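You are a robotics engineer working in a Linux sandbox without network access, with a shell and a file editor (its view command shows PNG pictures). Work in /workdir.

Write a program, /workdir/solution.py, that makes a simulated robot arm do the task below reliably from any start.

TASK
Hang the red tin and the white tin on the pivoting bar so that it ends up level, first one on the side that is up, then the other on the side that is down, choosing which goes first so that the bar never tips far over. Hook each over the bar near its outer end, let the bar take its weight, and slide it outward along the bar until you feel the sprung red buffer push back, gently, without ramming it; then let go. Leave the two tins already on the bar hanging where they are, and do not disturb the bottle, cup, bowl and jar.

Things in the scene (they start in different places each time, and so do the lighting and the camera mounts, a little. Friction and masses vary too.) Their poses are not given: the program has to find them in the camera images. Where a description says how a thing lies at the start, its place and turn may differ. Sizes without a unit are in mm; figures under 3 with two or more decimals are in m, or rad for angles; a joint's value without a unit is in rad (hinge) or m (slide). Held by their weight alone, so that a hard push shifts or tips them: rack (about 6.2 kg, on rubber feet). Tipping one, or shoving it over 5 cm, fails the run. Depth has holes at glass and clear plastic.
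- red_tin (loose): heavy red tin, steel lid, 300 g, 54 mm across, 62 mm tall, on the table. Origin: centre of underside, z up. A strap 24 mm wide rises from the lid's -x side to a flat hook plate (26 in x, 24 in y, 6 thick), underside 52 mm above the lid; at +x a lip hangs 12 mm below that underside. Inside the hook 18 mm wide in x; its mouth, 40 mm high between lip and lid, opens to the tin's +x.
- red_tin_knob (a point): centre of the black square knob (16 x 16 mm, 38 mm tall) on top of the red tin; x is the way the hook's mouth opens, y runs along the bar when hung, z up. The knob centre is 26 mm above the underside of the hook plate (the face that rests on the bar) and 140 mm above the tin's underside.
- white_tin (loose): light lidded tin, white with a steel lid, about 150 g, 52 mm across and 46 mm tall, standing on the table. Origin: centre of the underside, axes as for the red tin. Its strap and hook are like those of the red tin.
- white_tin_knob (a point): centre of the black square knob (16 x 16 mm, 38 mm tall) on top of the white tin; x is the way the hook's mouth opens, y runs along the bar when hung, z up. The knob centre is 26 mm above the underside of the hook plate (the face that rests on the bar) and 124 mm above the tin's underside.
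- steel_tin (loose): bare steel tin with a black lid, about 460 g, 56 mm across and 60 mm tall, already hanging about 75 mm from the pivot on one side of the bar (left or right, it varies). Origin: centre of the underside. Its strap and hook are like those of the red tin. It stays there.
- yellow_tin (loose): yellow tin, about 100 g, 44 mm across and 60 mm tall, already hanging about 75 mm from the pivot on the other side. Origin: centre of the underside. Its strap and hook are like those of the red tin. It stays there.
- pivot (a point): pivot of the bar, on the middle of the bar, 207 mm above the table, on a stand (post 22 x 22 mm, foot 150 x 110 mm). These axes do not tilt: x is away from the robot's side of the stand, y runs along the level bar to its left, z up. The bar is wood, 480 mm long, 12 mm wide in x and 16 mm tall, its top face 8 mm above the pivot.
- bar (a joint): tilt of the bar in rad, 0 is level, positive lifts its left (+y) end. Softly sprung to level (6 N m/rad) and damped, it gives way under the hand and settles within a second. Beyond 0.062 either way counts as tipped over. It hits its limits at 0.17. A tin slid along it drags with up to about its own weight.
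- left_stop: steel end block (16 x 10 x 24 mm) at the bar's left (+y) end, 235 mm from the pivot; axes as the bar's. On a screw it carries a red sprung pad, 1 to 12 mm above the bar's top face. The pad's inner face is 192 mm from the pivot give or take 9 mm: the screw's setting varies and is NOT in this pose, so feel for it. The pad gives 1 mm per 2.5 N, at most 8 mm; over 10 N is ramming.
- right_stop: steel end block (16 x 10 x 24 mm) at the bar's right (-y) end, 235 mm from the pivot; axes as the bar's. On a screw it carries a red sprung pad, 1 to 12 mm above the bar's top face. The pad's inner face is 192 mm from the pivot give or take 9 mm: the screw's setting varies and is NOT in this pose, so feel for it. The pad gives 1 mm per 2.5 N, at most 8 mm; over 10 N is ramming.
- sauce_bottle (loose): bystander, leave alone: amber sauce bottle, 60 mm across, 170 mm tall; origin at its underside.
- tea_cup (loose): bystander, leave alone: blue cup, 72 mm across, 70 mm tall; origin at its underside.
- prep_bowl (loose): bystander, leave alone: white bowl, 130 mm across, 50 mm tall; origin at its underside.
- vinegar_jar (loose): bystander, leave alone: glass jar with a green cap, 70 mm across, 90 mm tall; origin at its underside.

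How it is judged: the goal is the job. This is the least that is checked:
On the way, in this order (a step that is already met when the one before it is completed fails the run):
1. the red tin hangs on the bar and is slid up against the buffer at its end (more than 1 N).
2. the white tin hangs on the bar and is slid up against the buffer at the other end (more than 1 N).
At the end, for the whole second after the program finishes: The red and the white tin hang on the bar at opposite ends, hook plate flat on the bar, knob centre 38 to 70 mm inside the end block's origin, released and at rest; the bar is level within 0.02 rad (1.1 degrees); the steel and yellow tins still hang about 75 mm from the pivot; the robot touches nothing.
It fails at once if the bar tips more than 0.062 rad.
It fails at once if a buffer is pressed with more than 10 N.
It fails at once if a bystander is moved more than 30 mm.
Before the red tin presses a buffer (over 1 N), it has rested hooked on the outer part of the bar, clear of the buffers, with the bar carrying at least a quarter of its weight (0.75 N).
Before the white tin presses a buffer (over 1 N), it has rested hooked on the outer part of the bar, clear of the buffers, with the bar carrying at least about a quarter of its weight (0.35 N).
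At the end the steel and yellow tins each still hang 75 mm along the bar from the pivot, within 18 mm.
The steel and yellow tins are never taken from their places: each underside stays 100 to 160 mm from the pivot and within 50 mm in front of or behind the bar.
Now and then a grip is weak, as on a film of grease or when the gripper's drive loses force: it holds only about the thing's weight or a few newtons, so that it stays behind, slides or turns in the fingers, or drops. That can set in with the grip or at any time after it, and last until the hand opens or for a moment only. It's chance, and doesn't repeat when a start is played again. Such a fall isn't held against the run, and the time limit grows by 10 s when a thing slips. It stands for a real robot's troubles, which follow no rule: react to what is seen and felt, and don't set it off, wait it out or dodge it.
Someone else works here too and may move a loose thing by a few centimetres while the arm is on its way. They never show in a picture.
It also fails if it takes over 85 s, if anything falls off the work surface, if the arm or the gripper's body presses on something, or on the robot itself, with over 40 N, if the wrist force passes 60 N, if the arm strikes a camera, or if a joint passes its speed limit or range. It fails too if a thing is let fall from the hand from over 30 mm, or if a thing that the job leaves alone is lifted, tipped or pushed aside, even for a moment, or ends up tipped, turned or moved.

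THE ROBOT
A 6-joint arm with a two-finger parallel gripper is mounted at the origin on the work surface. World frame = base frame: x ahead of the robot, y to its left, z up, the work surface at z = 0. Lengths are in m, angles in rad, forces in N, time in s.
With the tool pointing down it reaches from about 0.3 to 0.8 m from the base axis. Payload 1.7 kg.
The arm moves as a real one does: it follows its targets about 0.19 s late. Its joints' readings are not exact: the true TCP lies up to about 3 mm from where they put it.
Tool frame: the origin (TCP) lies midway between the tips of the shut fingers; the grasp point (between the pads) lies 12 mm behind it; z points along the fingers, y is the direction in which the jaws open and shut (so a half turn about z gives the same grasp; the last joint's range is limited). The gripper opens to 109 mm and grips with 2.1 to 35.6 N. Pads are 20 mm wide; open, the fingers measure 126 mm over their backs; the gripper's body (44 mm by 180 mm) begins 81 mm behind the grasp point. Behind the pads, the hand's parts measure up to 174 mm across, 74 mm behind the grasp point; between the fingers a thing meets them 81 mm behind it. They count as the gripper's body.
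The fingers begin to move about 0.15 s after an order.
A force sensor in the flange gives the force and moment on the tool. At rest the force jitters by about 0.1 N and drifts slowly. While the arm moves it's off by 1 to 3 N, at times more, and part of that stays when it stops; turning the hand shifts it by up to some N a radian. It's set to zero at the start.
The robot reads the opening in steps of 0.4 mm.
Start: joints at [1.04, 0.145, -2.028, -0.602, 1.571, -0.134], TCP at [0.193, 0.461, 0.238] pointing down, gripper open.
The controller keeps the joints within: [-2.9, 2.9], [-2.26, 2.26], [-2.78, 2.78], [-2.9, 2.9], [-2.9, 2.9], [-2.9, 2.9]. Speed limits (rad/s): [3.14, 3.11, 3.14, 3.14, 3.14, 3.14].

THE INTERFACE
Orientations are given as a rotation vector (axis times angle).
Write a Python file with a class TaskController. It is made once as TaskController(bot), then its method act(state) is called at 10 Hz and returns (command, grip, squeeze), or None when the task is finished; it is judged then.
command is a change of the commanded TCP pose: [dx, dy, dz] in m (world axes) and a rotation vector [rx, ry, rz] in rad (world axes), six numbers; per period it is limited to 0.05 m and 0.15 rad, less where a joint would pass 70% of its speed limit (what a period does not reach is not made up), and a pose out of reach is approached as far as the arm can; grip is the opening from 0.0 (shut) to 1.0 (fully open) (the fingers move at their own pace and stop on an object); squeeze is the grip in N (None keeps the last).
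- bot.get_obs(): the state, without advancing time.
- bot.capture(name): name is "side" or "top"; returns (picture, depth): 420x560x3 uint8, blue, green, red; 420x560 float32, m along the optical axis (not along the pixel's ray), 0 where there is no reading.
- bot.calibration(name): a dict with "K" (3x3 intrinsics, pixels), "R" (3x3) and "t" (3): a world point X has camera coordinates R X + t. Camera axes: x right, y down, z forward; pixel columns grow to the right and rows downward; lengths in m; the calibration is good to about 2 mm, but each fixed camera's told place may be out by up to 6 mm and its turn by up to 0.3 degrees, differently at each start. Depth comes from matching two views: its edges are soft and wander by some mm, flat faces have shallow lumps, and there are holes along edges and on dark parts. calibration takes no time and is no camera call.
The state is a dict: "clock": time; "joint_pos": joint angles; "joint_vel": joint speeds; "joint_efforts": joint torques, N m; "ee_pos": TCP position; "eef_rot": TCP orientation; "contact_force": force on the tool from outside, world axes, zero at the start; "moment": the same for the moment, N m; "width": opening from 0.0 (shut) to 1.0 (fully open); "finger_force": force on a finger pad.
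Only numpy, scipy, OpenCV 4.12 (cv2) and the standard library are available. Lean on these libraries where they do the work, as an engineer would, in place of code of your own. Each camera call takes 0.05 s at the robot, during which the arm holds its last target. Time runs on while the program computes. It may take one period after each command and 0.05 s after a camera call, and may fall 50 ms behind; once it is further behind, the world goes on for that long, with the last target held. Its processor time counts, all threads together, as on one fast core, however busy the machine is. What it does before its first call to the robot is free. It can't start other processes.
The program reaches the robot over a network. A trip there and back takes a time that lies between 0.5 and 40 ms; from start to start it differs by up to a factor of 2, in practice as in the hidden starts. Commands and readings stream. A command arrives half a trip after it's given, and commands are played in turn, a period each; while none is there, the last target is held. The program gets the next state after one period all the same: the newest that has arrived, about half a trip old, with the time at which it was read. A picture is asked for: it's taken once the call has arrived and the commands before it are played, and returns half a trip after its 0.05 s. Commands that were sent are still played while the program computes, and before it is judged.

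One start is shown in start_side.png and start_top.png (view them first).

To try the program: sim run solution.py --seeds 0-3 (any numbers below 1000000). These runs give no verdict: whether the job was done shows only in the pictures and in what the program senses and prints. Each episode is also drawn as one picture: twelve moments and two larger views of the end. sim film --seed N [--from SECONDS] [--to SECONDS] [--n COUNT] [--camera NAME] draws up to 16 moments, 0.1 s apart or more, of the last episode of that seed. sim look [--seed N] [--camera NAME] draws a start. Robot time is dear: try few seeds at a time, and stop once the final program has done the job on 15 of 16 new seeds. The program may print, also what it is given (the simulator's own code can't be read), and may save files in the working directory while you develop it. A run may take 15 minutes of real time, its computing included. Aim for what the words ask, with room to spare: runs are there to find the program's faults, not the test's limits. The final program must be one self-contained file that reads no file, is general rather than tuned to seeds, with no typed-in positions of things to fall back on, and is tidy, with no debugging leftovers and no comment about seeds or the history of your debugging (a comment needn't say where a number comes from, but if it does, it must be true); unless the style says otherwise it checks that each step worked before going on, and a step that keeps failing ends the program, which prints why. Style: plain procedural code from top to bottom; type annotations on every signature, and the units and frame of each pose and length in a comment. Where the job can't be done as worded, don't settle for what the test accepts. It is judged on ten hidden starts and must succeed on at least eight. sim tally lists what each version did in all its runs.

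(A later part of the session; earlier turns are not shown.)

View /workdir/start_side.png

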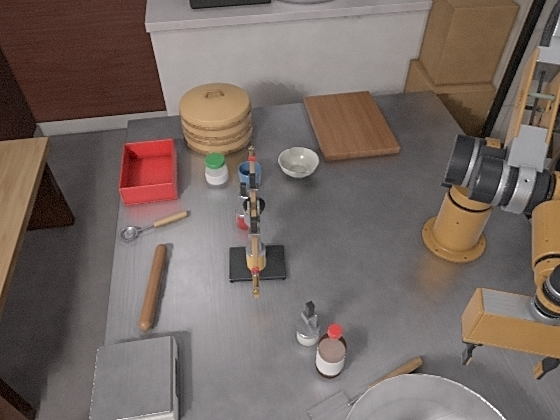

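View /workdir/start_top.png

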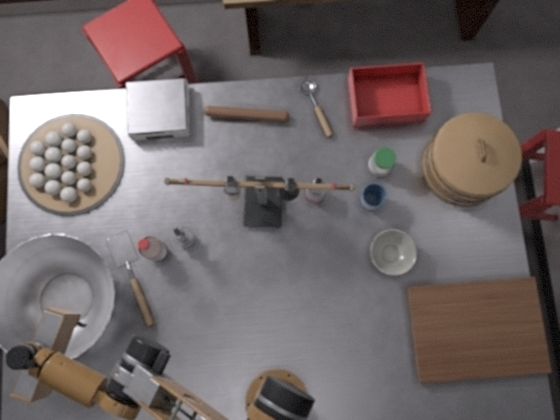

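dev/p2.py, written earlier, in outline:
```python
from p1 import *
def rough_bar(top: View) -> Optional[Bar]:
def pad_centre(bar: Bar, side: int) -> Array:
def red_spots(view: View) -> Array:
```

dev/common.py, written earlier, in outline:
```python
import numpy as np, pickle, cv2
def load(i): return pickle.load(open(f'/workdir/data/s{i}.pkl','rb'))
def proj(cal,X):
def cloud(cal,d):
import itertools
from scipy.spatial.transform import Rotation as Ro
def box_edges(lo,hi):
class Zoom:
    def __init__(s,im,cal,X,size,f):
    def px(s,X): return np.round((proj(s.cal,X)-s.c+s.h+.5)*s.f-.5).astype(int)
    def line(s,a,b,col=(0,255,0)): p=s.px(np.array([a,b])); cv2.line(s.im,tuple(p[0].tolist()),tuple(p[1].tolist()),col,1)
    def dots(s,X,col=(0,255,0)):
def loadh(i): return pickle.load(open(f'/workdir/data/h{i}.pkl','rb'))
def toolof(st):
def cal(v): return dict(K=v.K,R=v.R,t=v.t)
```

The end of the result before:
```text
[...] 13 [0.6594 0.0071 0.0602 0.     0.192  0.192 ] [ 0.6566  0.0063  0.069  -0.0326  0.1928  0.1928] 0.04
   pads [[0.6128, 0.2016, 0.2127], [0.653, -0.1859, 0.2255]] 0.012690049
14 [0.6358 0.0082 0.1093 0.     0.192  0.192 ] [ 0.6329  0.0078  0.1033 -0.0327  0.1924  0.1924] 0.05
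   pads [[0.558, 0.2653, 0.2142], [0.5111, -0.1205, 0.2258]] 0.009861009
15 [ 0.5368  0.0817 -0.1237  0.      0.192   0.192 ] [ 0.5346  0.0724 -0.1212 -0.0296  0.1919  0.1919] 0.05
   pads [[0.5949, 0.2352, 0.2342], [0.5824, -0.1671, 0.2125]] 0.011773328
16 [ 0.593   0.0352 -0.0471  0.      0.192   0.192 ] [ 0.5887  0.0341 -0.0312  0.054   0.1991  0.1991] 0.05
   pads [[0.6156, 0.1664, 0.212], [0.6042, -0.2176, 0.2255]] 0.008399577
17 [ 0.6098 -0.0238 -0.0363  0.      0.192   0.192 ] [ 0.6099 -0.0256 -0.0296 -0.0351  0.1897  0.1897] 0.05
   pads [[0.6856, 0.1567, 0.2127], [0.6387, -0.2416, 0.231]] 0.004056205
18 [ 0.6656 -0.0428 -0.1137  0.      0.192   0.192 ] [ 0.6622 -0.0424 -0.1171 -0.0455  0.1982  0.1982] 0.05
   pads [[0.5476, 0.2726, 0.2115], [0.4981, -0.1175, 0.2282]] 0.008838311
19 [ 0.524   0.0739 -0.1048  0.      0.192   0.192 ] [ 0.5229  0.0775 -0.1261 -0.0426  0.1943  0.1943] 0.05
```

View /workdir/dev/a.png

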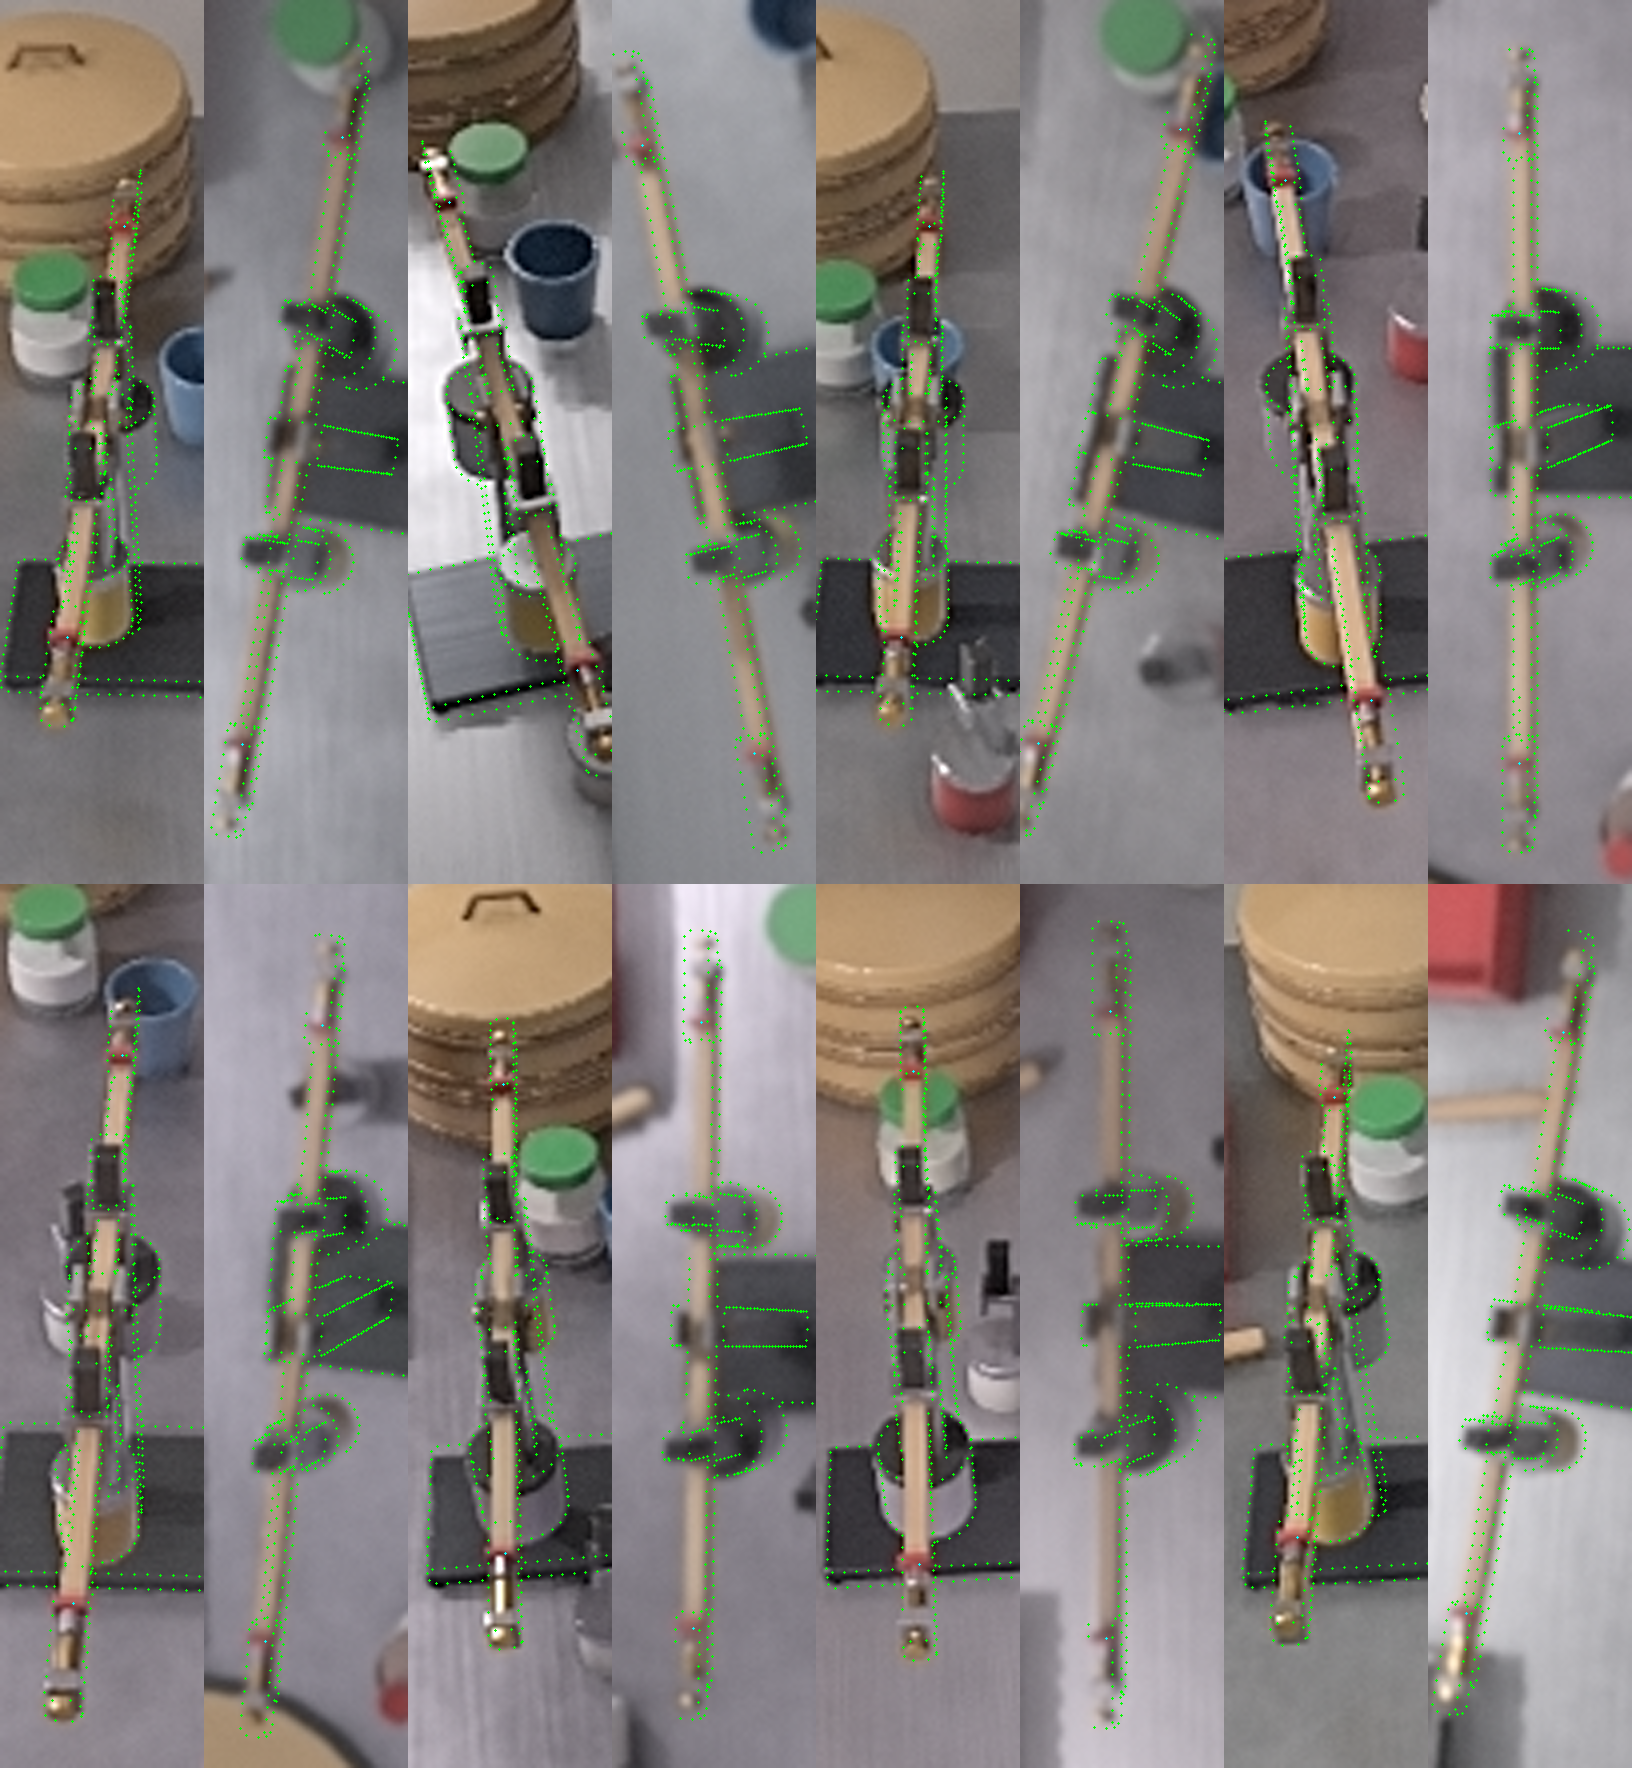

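```bash
cd /workdir/dev; sed -i "/print('   pads'/d" p2.py; cat > p3.py <<'E'
from p2 import *
# ---------------------------------------------------------------- finding the tins

def tin_scores(views: list[View], covers: list[Array], tin: Tin, frame: Array, offsets: Array, spacing: float = 0.003) -> Array:
    """How well the pictures show the tin at a pose moved by each offset (m, world axes); covered pixels have no say."""
    scores = np.zeros(len(offsets))
    for view, cover in zip(views, covers):
        points, normals, owners = visible_edges(view, tin_solids(tin), frame, spacing)
        pixels = project(view, points + offsets[:, None])
        low = np.maximum(pixels.min((0, 1)).astype(int) - 3, 0)
        high = pixels.max((0, 1)).astype(int) + 4
        window = view.image[low[1]:high[1], low[0]:high[0]]
        if min(window.shape[:2]) < 2:
            continue
        log_image = np.log(window + 20)
        votes = edge_strength(log_image, pixels - low, normals)
        knob = owners == 0
        votes[:, knob] += KW * np.tanh(step_across(log_image.mean(-1), pixels[:, knob] - low, normals[knob], 1.2) / 0.3)
        scores += np.sum(votes * (1 - sample(cover, pixels)), 1) * spacing
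    return scores
KW=0.5

def body_redness(views: list[View], covers: list[Array], tin: Tin, position: Array) -> float:
    """Redness of the uncovered part of the wall of a tin standing at a position (m, world frame)."""
    values = []
    for view, cover in zip(views, covers):
        toward = -view.R.T @ view.t - position
        turn, level = grid(np.arctan2(toward[1], toward[0]) + span(1.0, 0.1), np.linspace(0.2, 0.7, 5) * tin.height).T
        pixels = project(view, position + np.c_[tin.radius * np.cos(turn), tin.radius * np.sin(turn), level])[None]
        values.append(redness(sample(view.image, pixels))[sample(cover, pixels) < 0.5])
    values = np.concatenate(values)
    return float(np.percentile(values, 80)) if len(values) else 0.0


def slim_things(views: list[View], covers: list[Array]) -> Array:
    """Places (m, world frame) within reach where the depth shows something of about a tin's size, likeliest first."""
    cell, points = 0.005, np.concatenate([cloud(view, cover) for view, cover in zip(views, covers)])
    edges = (np.arange(0.2, 0.85, cell), np.arange(-0.5, 0.5, cell))
    lower, upper = (np.minimum(np.histogram2d(*points[(points[:, 2] > low) & (points[:, 2] < high), :2].T, edges)[0], 6)
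                    for low, high in ((0.03, 0.085), (0.085, 0.16)))
    distance = np.hypot(*np.meshgrid(span(0.06, cell), span(0.06, cell)))
    around = 0.7 * ((distance > 0.045) & (distance <= 0.06))
    votes = (cv2.filter2D(lower, -1, (distance < 0.03) - around) + cv2.filter2D(upper, -1, 3.0 * (distance < 0.018) - around))
    votes = cv2.GaussianBlur(votes, (0, 0), 1.0)
    peaks = np.argwhere((votes == ndimage.maximum_filter(votes, 9)) & (votes > 30))
    peaks = peaks[np.argsort(-votes[tuple(peaks.T)])][:8]
    global V_; V_=votes[tuple(peaks.T)]
    return np.c_[edges[0][peaks[:, 0]] + cell / 2, edges[1][peaks[:, 1]] + cell / 2, np.zeros(len(peaks))]


def best_standing(views: list[View], covers: list[Array], tin: Tin, around: Array, half: float, step: float, yaws: Array, spacing=0.003):
    offsets = grid(span(half, step), span(half, step), [0.0])
    table = np.array([tin_scores(views, covers, tin, pose(around, yaw=yaw), offsets, spacing) for yaw in yaws])
    turn, shift = np.unravel_index(np.argmax(table), table.shape)
    return around + offsets[shift], yaws[turn], table[turn, shift], table.max(1)
E
cat > t4.py <<'E'
from common import *
from p3 import *
import p3,time
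T=[];R={}
for i in range(20):
    V=scene(i); b=find_pads(V,rough_bar(V[1])); C=[cover_of(v,rack_solids(b)[1:]) for v in V]
    t0=time.process_time(); cand=slim_things(V,C); print(i,'%.2f'%(time.process_time()-t0))
    res={}
    for c,vv in zip(cand,p3.V_):
        o='   %s v%4.0f'%(c[:2],vv)
        for tin in(RED,WHITE):
            p,_,s,_=best_standing(V,C,tin,c,.014,.002,[0.],.004); r=body_redness(V,C,tin,p); o+=' | %s s%.3f r%.2f'%(((p-c)[:2]*1e3).round(),s,r)
            if (r>.12)==(tin is RED) and s>res.get(tin,(0,))[0]: res[tin]=(s,p)
        if vv>150 or len(res)<2: print(o)
    R[i]=res
    print('  %.2f'%(time.process_time()-t0),{k.name:(round(v[0],3),v[1][:2]) for k,v in res.items()})
pickle.dump(R,open('R.pkl','wb'))
E
OMP_NUM_THREADS=1 python3 t4.py
```

```text
0 0.07
   [0.3775 0.2075] v 832 | [0. 4.] s0.455 r0.18 | [-6. -6.] s0.348 r0.16
   [ 0.6025 -0.4975] v 709 | [4. 4.] s-0.076 r0.02 | [14. 14.] s-0.070 r0.01
   [ 0.4375 -0.1975] v 546 | [6. 6.] s0.318 r0.01 | [ 4. -4.] s0.325 r0.01
   [ 0.6275 -0.4125] v 501 | [-4. -6.] s0.074 r0.01 | [ 4. -2.] s0.068 r0.01
   [0.3675 0.4125] v 396 | [  4. -14.] s0.059 r0.02 | [-10. -12.] s0.095 r0.02
   [0.3075 0.4075] v 391 | [12.  2.] s-0.023 r0.02 | [ 14. -10.] s-0.010 r0.02
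   [0.5025 0.3075] v 387 | [-4. -8.] s0.270 r0.02 | [ 6. 10.] s0.224 r0.03
   [0.2025 0.4425] v 332 | [-10.  -2.] s0.050 r0.02 | [-12.   8.] s0.038 r0.02
  0.66 {'red tin': (np.float64(0.455), array([0.3775, 0.2115])), 'white tin': (np.float64(0.325), array([ 0.4415, -0.2015]))}
1 0.06
   [ 0.6025 -0.4975] v 723 | [-14.  -6.] s-0.077 r0.01 | [  2. -14.] s-0.092 r0.01
   [ 0.4625 -0.0725] v 666 | [2. 6.] s0.616 r0.17 | [4. 6.] s0.464 r0.17
   [ 0.6375 -0.4975] v 665 | [-6. 10.] s-0.019 r0.01 | [ -8. -10.] s-0.028 r0.01
   [ 0.5975 -0.3925] v 511 | [ -8. -14.] s0.088 r0.01 | [-14.  -8.] s0.065 r0.02
   [0.5575 0.1275] v 509 | [-2. -4.] s0.288 r0.01 | [-2. -4.] s0.354 r0.01
   [0.3325 0.4125] v 439 | [12.  0.] s0.007 r0.01 | [ -6. -14.] s0.039 r0.01
   [0.3975 0.4275] v 388 | [10. 14.] s0.101 r0.01 | [ 8. 12.] s0.080 r0.00
   [0.2725 0.4225] v 383 | [-12. -10.] s-0.011 r0.01 | [-12.  -6.] s-0.006 r0.01
  0.76 {'red tin': (np.float64(0.616), array([ 0.4645, -0.0665])), 'white tin': (np.float64(0.354), array([0.5555, 0.1235]))}
2 0.05
   [0.5225 0.0475] v 775 | [-6.  0.] s0.391 r0.19 | [-4.  2.] s0.369 r0.20
   [ 0.6375 -0.4975] v 749 | [10. -8.] s-0.030 r0.01 | [ 14. -12.] s-0.025 r0.01
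   [ 0.6025 -0.4975] v 722 | [-14.  10.] s-0.030 r0.01 | [-8. -2.] s-0.061 r0.02
   [ 0.4075 -0.2125] v 643 | [-2.  6.] s0.314 r0.01 | [-2.  4.] s0.376 r0.01
   [ 0.5925 -0.3775] v 563 | [  8. -12.] s0.101 r0.00 | [ 12. -14.] s0.114 r0.00
   [0.2825 0.4175] v 404 | [-12. -14.] s0.014 r0.01 | [-14. -12.] s0.016 r0.01
   [0.3975 0.4275] v 375 | [ 2. 14.] s0.107 r0.01 | [ 2. 14.] s0.088 r0.01
   [0.2025 0.4525] v 284 | [-12.   0.] s0.011 r0.01 | [14. 14.] s0.008 r0.01
  0.61 {'red tin': (np.float64(0.391), array([0.5165, 0.0475])), 'white tin': (np.float64(0.376), array([ 0.4055, -0.2085]))}
3 0.05
   [ 0.6075 -0.4975] v 782 | [14. 14.] s-0.023 r0.03 | [ 10. -12.] s-0.055 r0.02
   [0.3975 0.2075] v 778 | [ 2. -4.] s0.295 r0.03 | [0. 0.] s0.385 r0.03
   [ 0.4675 -0.1675] v 724 | [0. 0.] s0.556 r0.24 | [ 2. -2.] s0.414 r0.24
   [ 0.6175 -0.3775] v 569 | [ -2. -14.] s0.087 r0.02 | [-12.  -4.] s0.115 r0.03
   [0.3975 0.4325] v 447 | [14. 14.] s0.065 r0.02 | [-2.  2.] s0.080 r0.02
   [0.2775 0.4225] v 384 | [14. -8.] s0.001 r0.02 | [14.  0.] s-0.006 r0.03
   [0.2025 0.4575] v 312 | [-2. -8.] s0.046 r0.03 | [-4. -4.] s0.036 r0.03
   [0.8025 0.3525] v 286 | [ 8. -6.] s0.165 r0.02 | [ -2. -12.] s0.153 r0.02
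  0.63 {'white tin': (np.float64(0.385), array([0.3975, 0.2075])), 'red tin': (np.float64(0.556), array([ 0.4675, -0.1675]))}
4 0.05
   [0.4475 0.0675] v 784 | [0. 2.] s0.551 r0.19 | [ -4. -12.] s0.394 r0.19
   [ 0.5975 -0.4975] v 671 | [10.  8.] s-0.032 r0.03 | [-14.  -6.] s-0.046 r0.03
   [ 0.6475 -0.4975] v 671 | [ 14. -12.] s-0.014 r0.02 | [ 12. -10.] s0.001 r0.02
   [ 0.6075 -0.3975] v 474 | [-10.  -6.] s0.152 r0.02 | [-10.   0.] s0.174 r0.03
   [0.3575 0.4175] v 431 | [-4. -6.] s0.024 r0.04 | [-2.  2.] s0.005 r0.04
   [0.3975 0.4275] v 422 | [ 6. 12.] s0.068 r0.04 | [ 8. 14.] s0.086 r0.04
   [0.2625 0.4225] v 409 | [ -4. -14.] s-0.013 r0.04 | [ -2. -10.] s-0.005 r0.04
   [0.3025 0.4125] v 406 | [-10. -14.] s-0.020 r0.04 | [-10. -14.] s-0.011 r0.04
  0.64 {'red tin': (np.float64(0.551), array([0.4475, 0.0695])), 'white tin': (np.float64(0.174), array([ 0.5975, -0.3975]))}
5 0.07
   [ 0.5925 -0.4975] v 747 | [ 8. 10.] s-0.050 r0.03 | [  6. -10.] s-0.064 r0.02
   [ 0.4675 -0.1475] v 744 | [2. 6.] s0.444 r0.19 | [0. 4.] s0.340 r0.19
   [ 0.6575 -0.4975] v 630 | [ 8. 14.] s0.087 r0.04 | [14.  6.] s0.078 r0.04
   [0.5925 0.0375] v 620 | [2. 0.] s0.390 r0.03 | [2. 2.] s0.559 r0.03
   [ 0.5975 -0.3575] v 507 | [  2. -14.] s0.089 r0.03 | [0. 0.] s0.048 r0.03
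   [0.3975 0.4325] v 451 | [ 4. 12.] s0.053 r0.03 | [8. 8.] s0.080 r0.03
   [0.2575 0.4325] v 368 | [-10. -14.] s-0.003 r0.03 | [ -2. -12.] s0.001 r0.03
   [0.2025 0.4575] v 314 | [-14. -14.] s0.031 r0.03 | [-14. -12.] s0.031 r0.03
  0.63 {'red tin': (np.float64(0.444), array([ 0.4695, -0.1415])), 'white tin': (np.float64(0.559), array([0.5945, 0.0395]))}
6 0.07
   [0.4275 0.1925] v 889 | [0. 6.] s0.511 r0.20 | [0. 6.] s0.430 r0.22
   [ 0.6575 -0.4975] v 721 | [  6. -14.] s0.013 r0.01 | [-14.  -4.] s-0.001 r0.02
   [ 0.5875 -0.4975] v 720 | [-8. -6.] s-0.038 r0.02 | [-14.  14.] s-0.037 r0.03
   [ 0.5675 -0.1525] v 630 | [0. 4.] s0.440 r0.03 | [2. 4.] s0.641 r0.03
   [0.3925 0.4325] v 500 | [ 6. -2.] s0.072 r0.03 | [ 10. -14.] s0.065 r0.03
   [ 0.6075 -0.3825] v 427 | [ 0. 12.] s0.114 r0.02 | [ 14. -10.] s0.119 r-0.00
   [0.2525 0.4375] v 390 | [14. 14.] s0.006 r0.03 | [-12.   0.] s-0.016 r0.03
   [0.2025 0.4575] v 317 | [-14.  -6.] s0.006 r0.03 | [-14. -14.] s0.021 r0.03
  0.75 {'red tin': (np.float64(0.511), array([0.4275, 0.1985])), 'white tin': (np.float64(0.641), array([ 0.5695, -0.1485]))}
7 0.04
   [0.5525 0.0625] v 791 | [2. 4.] s0.495 r0.20 | [2. 0.] s0.424 r0.20
   [ 0.6025 -0.4975] v 757 | [2. 2.] s-0.048 r0.01 | [-14.   2.] s-0.060 r0.01
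   [ 0.3975 -0.1675] v 592 | [0. 6.] s0.381 r0.01 | [0. 6.] s0.525 r0.01
   [ 0.6325 -0.3725] v 581 | [-6.  6.] s0.093 r0.01 | [-14.  -8.] s0.111 r0.01
   [0.3925 0.4275] v 497 | [4. 4.] s0.066 r0.01 | [8. 8.] s0.086 r0.01
   [0.2975 0.4175] v 402 | [ 14. -10.] s-0.019 r0.01 | [10.  4.] s-0.027 r0.01
   [0.2025 0.4525] v 368 | [  2. -14.] s0.037 r0.01 | [-12. -14.] s0.035 r0.01
   [0.2425 0.4375] v 366 | [-14. -12.] s-0.007 r0.01 | [-14.   8.] s-0.001 r0.01
  0.53 {'red tin': (np.float64(0.495), array([0.5545, 0.0665])), 'white tin': (np.float64(0.525), array([ 0.3975, -0.1615]))}
8 0.04
   [0.4225 0.1275] v 800 | [-2.  2.] s0.562 r0.17 | [-2.  0.] s0.414 r0.19
   [ 0.6425 -0.4975] v 728 | [ 14. -10.] s-0.016 r0.01 | [ 14. -12.] s-0.027 r0.01
   [ 0.4225 -0.1025] v 713 | [ 2. -2.] s0.277 r0.02 | [ 2. -2.] s0.435 r0.02
   [ 0.6475 -0.3525] v 444 | [ 4. -8.] s0.148 r0.00 | [ 6. -6.] s0.161 r0.00
   [0.3925 0.4275] v 436 | [10. 14.] s0.046 r0.02 | [ 8. 12.] s0.045 r0.02
   [0.3275 0.4125] v 416 | [-6. -2.] s0.022 r0.01 | [-4.  4.] s0.009 r0.01
   [0.2575 0.4275] v 412 | [-2. 12.] s-0.034 r0.01 | [ 14. -14.] s-0.033 r0.02
   [0.2025 0.4525] v 323 | [-14. -10.] s0.029 r0.02 | [  0. -14.] s0.029 r0.02
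  0.57 {'red tin': (np.float64(0.562), array([0.4205, 0.1295])), 'white tin': (np.float64(0.435), array([ 0.4245, -0.1045]))}
9 0.06
   [0.5025 0.0875] v 814 | [2. 4.] s0.443 r0.14 | [4. 0.] s0.362 r0.14
   [ 0.5375 -0.0825] v 728 | [2. 0.] s0.455 r0.01 | [0. 0.] s0.658 r0.01
   [ 0.5975 -0.4975] v 693 | [6. 4.] s-0.017 r0.01 | [8. 2.] s-0.001 r0.01
   [ 0.6375 -0.4975] v 674 | [ 14. -12.] s-0.032 r0.01 | [14. 14.] s-0.015 r0.00
   [ 0.6525 -0.4075] v 520 | [-2. -4.] s0.099 r0.01 | [ -2. -10.] s0.137 r0.01
   [0.2775 0.4175] v 418 | [-14. -14.] s0.008 r0.02 | [-14.  -8.] s0.000 r0.02
   [0.3775 0.4225] v 407 | [10.  2.] s0.022 r0.02 | [12.  8.] s0.027 r0.02
   [0.2025 0.4525] v 401 | [-14. -14.] s0.043 r0.02 | [-12. -12.] s0.028 r0.02
  0.80 {'red tin': (np.float64(0.443), array([0.5045, 0.0915])), 'white tin': (np.float64(0.658), array([ 0.5375, -0.0825]))}
10 0.06
   [0.4675 0.1175] v 847 | [2. 0.] s0.429 r0.13 | [ 0. -8.] s0.306 r0.14
   [ 0.6475 -0.4975] v 722 | [ 8. -6.] s-0.020 r0.01 | [ -4. -12.] s-0.028 r0.01
   [ 0.5925 -0.4975] v 690 | [4. 4.] s-0.054 r0.02 | [ -8. -12.] s-0.053 r0.02
   [ 0.4475 -0.1075] v 626 | [0. 4.] s0.311 r0.02 | [0. 2.] s0.407 r0.02
   [ 0.6725 -0.3975] v 526 | [-6. 12.] s0.136 r0.02 | [ 12. -12.] s0.132 r0.01
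   [0.3325 0.4125] v 417 | [ 10. -10.] s0.010 r0.02 | [14. -6.] s0.005 r0.02
   [0.2575 0.4275] v 384 | [ 4. 12.] s-0.028 r0.02 | [ 6. 12.] s-0.034 r0.02
   [0.8025 0.3525] v 264 | [ 6. -4.] s0.149 r0.02 | [ 2. -4.] s0.142 r0.02
  0.76 {'red tin': (np.float64(0.429), array([0.4695, 0.1175])), 'white tin': (np.float64(0.407), array([ 0.4475, -0.1055]))}
11 0.05
   [ 0.5975 -0.4975] v 702 | [-14.   6.] s-0.056 r0.01 | [-8.  2.] s-0.036 r0.01
   [0.5525 0.1075] v 678 | [-2.  6.] s0.416 r0.11 | [0. 0.] s0.335 r0.11
   [ 0.3875 -0.1825] v 675 | [0. 0.] s0.354 r0.01 | [0. 0.] s0.431 r0.01
   [ 0.6575 -0.4975] v 674 | [  4. -14.] s-0.024 r0.01 | [-8. -6.] s-0.018 r0.01
   [ 0.6375 -0.3775] v 561 | [  4. -14.] s0.131 r-0.00 | [-8.  6.] s0.149 r0.01
   [0.3575 0.4175] v 468 | [-14. -14.] s0.017 r0.01 | [ -2. -10.] s0.028 r0.01
   [0.2975 0.4175] v 429 | [-12. -14.] s-0.018 r0.01 | [ 12. -14.] s0.017 r0.01
   [0.7975 0.3475] v 280 | [-12.   0.] s0.161 r0.01 | [-2. 12.] s0.126 r0.01
  0.78 {'white tin': (np.float64(0.431), array([ 0.3875, -0.1825]))}
12 0.05
   [0.5525 0.1425] v 768 | [0. 6.] s0.603 r0.16 | [4. 4.] s0.410 r0.17
   [ 0.6025 -0.4975] v 720 | [12.  8.] s-0.077 r0.00 | [-14.   4.] s-0.046 r0.00
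   [ 0.6375 -0.4975] v 719 | [0. 6.] s-0.004 r0.00 | [  0. -12.] s-0.025 r0.00
   [ 0.4275 -0.0325] v 670 | [-4.  2.] s0.350 r0.00 | [0. 2.] s0.447 r0.00
   [0.3925 0.4275] v 436 | [10.  6.] s0.072 r0.00 | [14. 14.] s0.060 r0.00
   [ 0.5925 -0.3725] v 415 | [ 4. -4.] s0.113 r-0.00 | [ 8. -8.] s0.151 r-0.01
   [0.2925 0.4175] v 399 | [ -6. -14.] s-0.000 r0.00 | [ -6. -10.] s-0.000 r0.00
   [0.3175 0.4125] v 398 | [12. -6.] s-0.013 r0.00 | [ 12. -14.] s0.023 r0.00
  0.63 {'red tin': (np.float64(0.603), array([0.5525, 0.1485])), 'white tin': (np.float64(0.447), array([ 0.4275, -0.0305]))}
13 0.04
   [0.5775 0.1475] v 809 | [-4.  2.] s0.524 r0.14 | [-4. -2.] s0.441 r0.14
   [ 0.6125 -0.4975] v 735 | [-6.  6.] s0.000 r-0.00 | [-12.   6.] s-0.012 r-0.00
   [0.4475 0.0025] v 660 | [4. 4.] s0.407 r-0.00 | [4. 2.] s0.511 r-0.00
   [ 0.6025 -0.4025] v 533 | [-14.  14.] s0.104 r0.00 | [-14.  -4.] s0.145 r0.00
   [0.4025 0.4325] v 468 | [-10.   2.] s0.057 r-0.00 | [10. 14.] s0.082 r-0.01
   [0.2525 0.4325] v 368 | [-8. -8.] s0.005 r-0.00 | [ -2. -14.] s0.024 r-0.00
   [0.2025 0.4525] v 365 | [ -6. -12.] s0.010 r-0.00 | [  0. -12.] s0.011 r-0.00
   [0.8025 0.3525] v 276 | [-8.  4.] s0.176 r0.00 | [-14.   0.] s0.167 r0.00
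  0.65 {'red tin': (np.float64(0.524), array([0.5735, 0.1495])), 'white tin': (np.float64(0.511), array([0.4515, 0.0045]))}
14 0.06
   [0.5225 0.1325] v 725 | [ 0. -2.] s0.379 r0.03 | [0. 0.] s0.444 r0.02
   [ 0.6375 -0.4975] v 711 | [14. 14.] s-0.024 r0.02 | [ 14. -10.] s-0.012 r0.02
   [ 0.5125 -0.1125] v 700 | [2. 6.] s0.654 r0.18 | [2. 4.] s0.503 r0.19
   [ 0.5825 -0.4075] v 592 | [-14.  14.] s0.137 r0.02 | [-14.  -6.] s0.130 r0.02
   [0.3775 0.4175] v 451 | [14.  8.] s0.013 r0.02 | [ 8. 12.] s0.042 r0.02
   [0.3025 0.4125] v 412 | [-2.  2.] s0.003 r0.02 | [-4.  6.] s0.012 r0.02
   [0.4975 0.3025] v 299 | [-2. -4.] s0.257 r0.02 | [ -2. -10.] s0.243 r0.03
   [0.2025 0.4475] v 294 | [-14.   2.] s0.019 r0.02 | [-6. -8.] s0.023 r0.02
  0.74 {'white tin': (np.float64(0.444), array([0.5225, 0.1325])), 'red tin': (np.float64(0.654), array([ 0.5145, -0.1065]))}
15 0.06
   [ 0.6125 -0.4975] v 797 | [10.  8.] s-0.015 r0.01 | [-12.  14.] s-0.018 r0.01
   [ 0.4475 -0.0675] v 725 | [4. 4.] s0.694 r0.19 | [4. 4.] s0.607 r0.19
   [ 0.6425 -0.3825] v 619 | [-14.  12.] s0.221 r0.01 | [-14.  12.] s0.160 r0.01
   [ 0.4425 -0.1525] v 542 | [0. 4.] s0.405 r0.02 | [0. 2.] s0.534 r0.02
   [0.3925 0.4275] v 413 | [ 6. 10.] s0.063 r0.03 | [ 8. 14.] s0.070 r0.03
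   [0.3425 0.4125] v 369 | [-6.  6.] s0.022 r0.03 | [-4. 12.] s0.022 r0.03
   [0.2675 0.4225] v 350 | [  2. -14.] s0.003 r0.03 | [  2. -14.] s0.007 r0.03
   [0.5125 0.3725] v 301 | [-2. -2.] s0.246 r0.02 | [0. 6.] s0.245 r0.02
  0.79 {'red tin': (np.float64(0.694), array([ 0.4515, -0.0635])), 'white tin': (np.float64(0.534), array([ 0.4425, -0.1505]))}
16 0.06
   [0.4475 0.0425] v 804 | [2. 0.] s0.576 r0.19 | [2. 0.] s0.440 r0.20
   [ 0.5875 -0.4975] v 728 | [4. 8.] s-0.039 r-0.00 | [6. 8.] s-0.003 r-0.00
   [ 0.6375 -0.4975] v 712 | [-2. -2.] s0.037 r-0.00 | [ 2. -4.] s0.008 r-0.00
   [ 0.5075 -0.1075] v 706 | [-6.  0.] s0.299 r-0.00 | [0. 0.] s0.372 r-0.00
   [ 0.6275 -0.3875] v 629 | [-14.  12.] s0.084 r-0.00 | [-14.   0.] s0.093 r-0.00
   [0.3575 0.4175] v 460 | [  4. -14.] s0.041 r0.02 | [  6. -12.] s0.024 r0.02
   [0.2875 0.4175] v 373 | [  4. -14.] s0.012 r0.02 | [ -6. -14.] s0.006 r0.02
   [0.2025 0.4525] v 305 | [  2. -14.] s0.025 r0.02 | [-12. -14.] s0.034 r0.02
  0.76 {'red tin': (np.float64(0.576), array([0.4495, 0.0425])), 'white tin': (np.float64(0.372), array([ 0.5075, -0.1075]))}
17 0.05
   [0.4525 0.1575] v 878 | [2. 4.] s0.526 r0.20 | [ 0. -6.] s0.388 r0.18
   [ 0.6425 -0.4975] v 846 | [ 6. -2.] s-0.005 r0.02 | [ 10. -10.] s0.014 r0.01
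   [ 0.5225 -0.1525] v 682 | [4. 0.] s0.387 r0.02 | [4. 0.] s0.549 r0.02
   [ 0.5775 -0.4025] v 492 | [0. 8.] s0.149 r0.02 | [4. 2.] s0.119 r0.01
   [0.3675 0.4225] v 403 | [-6. 14.] s0.002 r0.02 | [-10.   4.] s-0.000 r0.01
   [0.2575 0.4325] v 361 | [ 4. -6.] s-0.006 r0.02 | [ 4. -4.] s-0.006 r0.02
   [0.3025 0.4175] v 345 | [-12.  -2.] s-0.022 r0.01 | [-14.   8.] s-0.022 r0.02
   [0.2025 0.4575] v 294 | [-14. -10.] s0.043 r0.02 | [-14.  -4.] s0.032 r0.02
  0.84 {'red tin': (np.float64(0.526), array([0.4545, 0.1615])), 'white tin': (np.float64(0.549), array([ 0.5265, -0.1525]))}
18 0.06
   [0.5375 0.0725] v 789 | [-4.  4.] s0.569 r0.20 | [-2.  4.] s0.471 r0.20
   [ 0.6025 -0.4975] v 681 | [-6.  0.] s-0.044 r0.01 | [ -6. -12.] s-0.041 r0.01
   [ 0.5375 -0.1275] v 627 | [-2.  4.] s0.391 r0.01 | [ 2. -2.] s0.445 r0.01
   [0.3025 0.4125] v 456 | [ -6. -10.] s-0.030 r0.02 | [-4. -8.] s-0.015 r0.02
   [ 0.6625 -0.4075] v 337 | [-10.  -8.] s0.160 r0.02 | [-10.  -8.] s0.152 r0.02
   [0.5825 0.3125] v 317 | [4. 4.] s0.248 r0.03 | [ 2. -8.] s0.201 r0.03
   [0.8025 0.3475] v 273 | [-6.  4.] s0.142 r0.01 | [-12.   0.] s0.159 r0.01
   [0.8025 0.2275] v 258 | [8. 0.] s0.130 r0.01 | [ -2. -10.] s0.142 r0.01
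  0.83 {'red tin': (np.float64(0.569), array([0.5335, 0.0765])), 'white tin': (np.float64(0.445), array([ 0.5395, -0.1295]))}
19 0.07
   [0.4075 0.2275] v 770 | [-4. -4.] s0.295 r0.01 | [-4.  0.] s0.463 r0.01
   [ 0.5875 -0.4975] v 740 | [14.  6.] s-0.070 r0.01 | [ -8. -10.] s-0.065 r0.01
   [ 0.6525 -0.4975] v 681 | [6. 8.] s-0.039 r0.01 | [  2. -14.] s-0.022 r0.01
   [ 0.4675 -0.0825] v 672 | [-4. -2.] s0.502 r0.16 | [-4. -6.] s0.435 r0.17
   [0.3925 0.4325] v 497 | [6. 8.] s0.069 r0.02 | [4. 6.] s0.058 r0.02
   [ 0.6525 -0.3525] v 493 | [-10. -14.] s0.172 r0.00 | [  6. -14.] s0.123 r-0.00
   [0.2875 0.4225] v 479 | [  4. -14.] s0.005 r0.02 | [  4. -10.] s-0.001 r0.02
   [0.4375 0.3425] v 311 | [-4.  4.] s0.262 r0.01 | [ 6. 12.] s0.215 r0.02
  0.76 {'white tin': (np.float64(0.463), array([0.4035, 0.2275])), 'red tin': (np.float64(0.502), array([ 0.4635, -0.0845]))}
```

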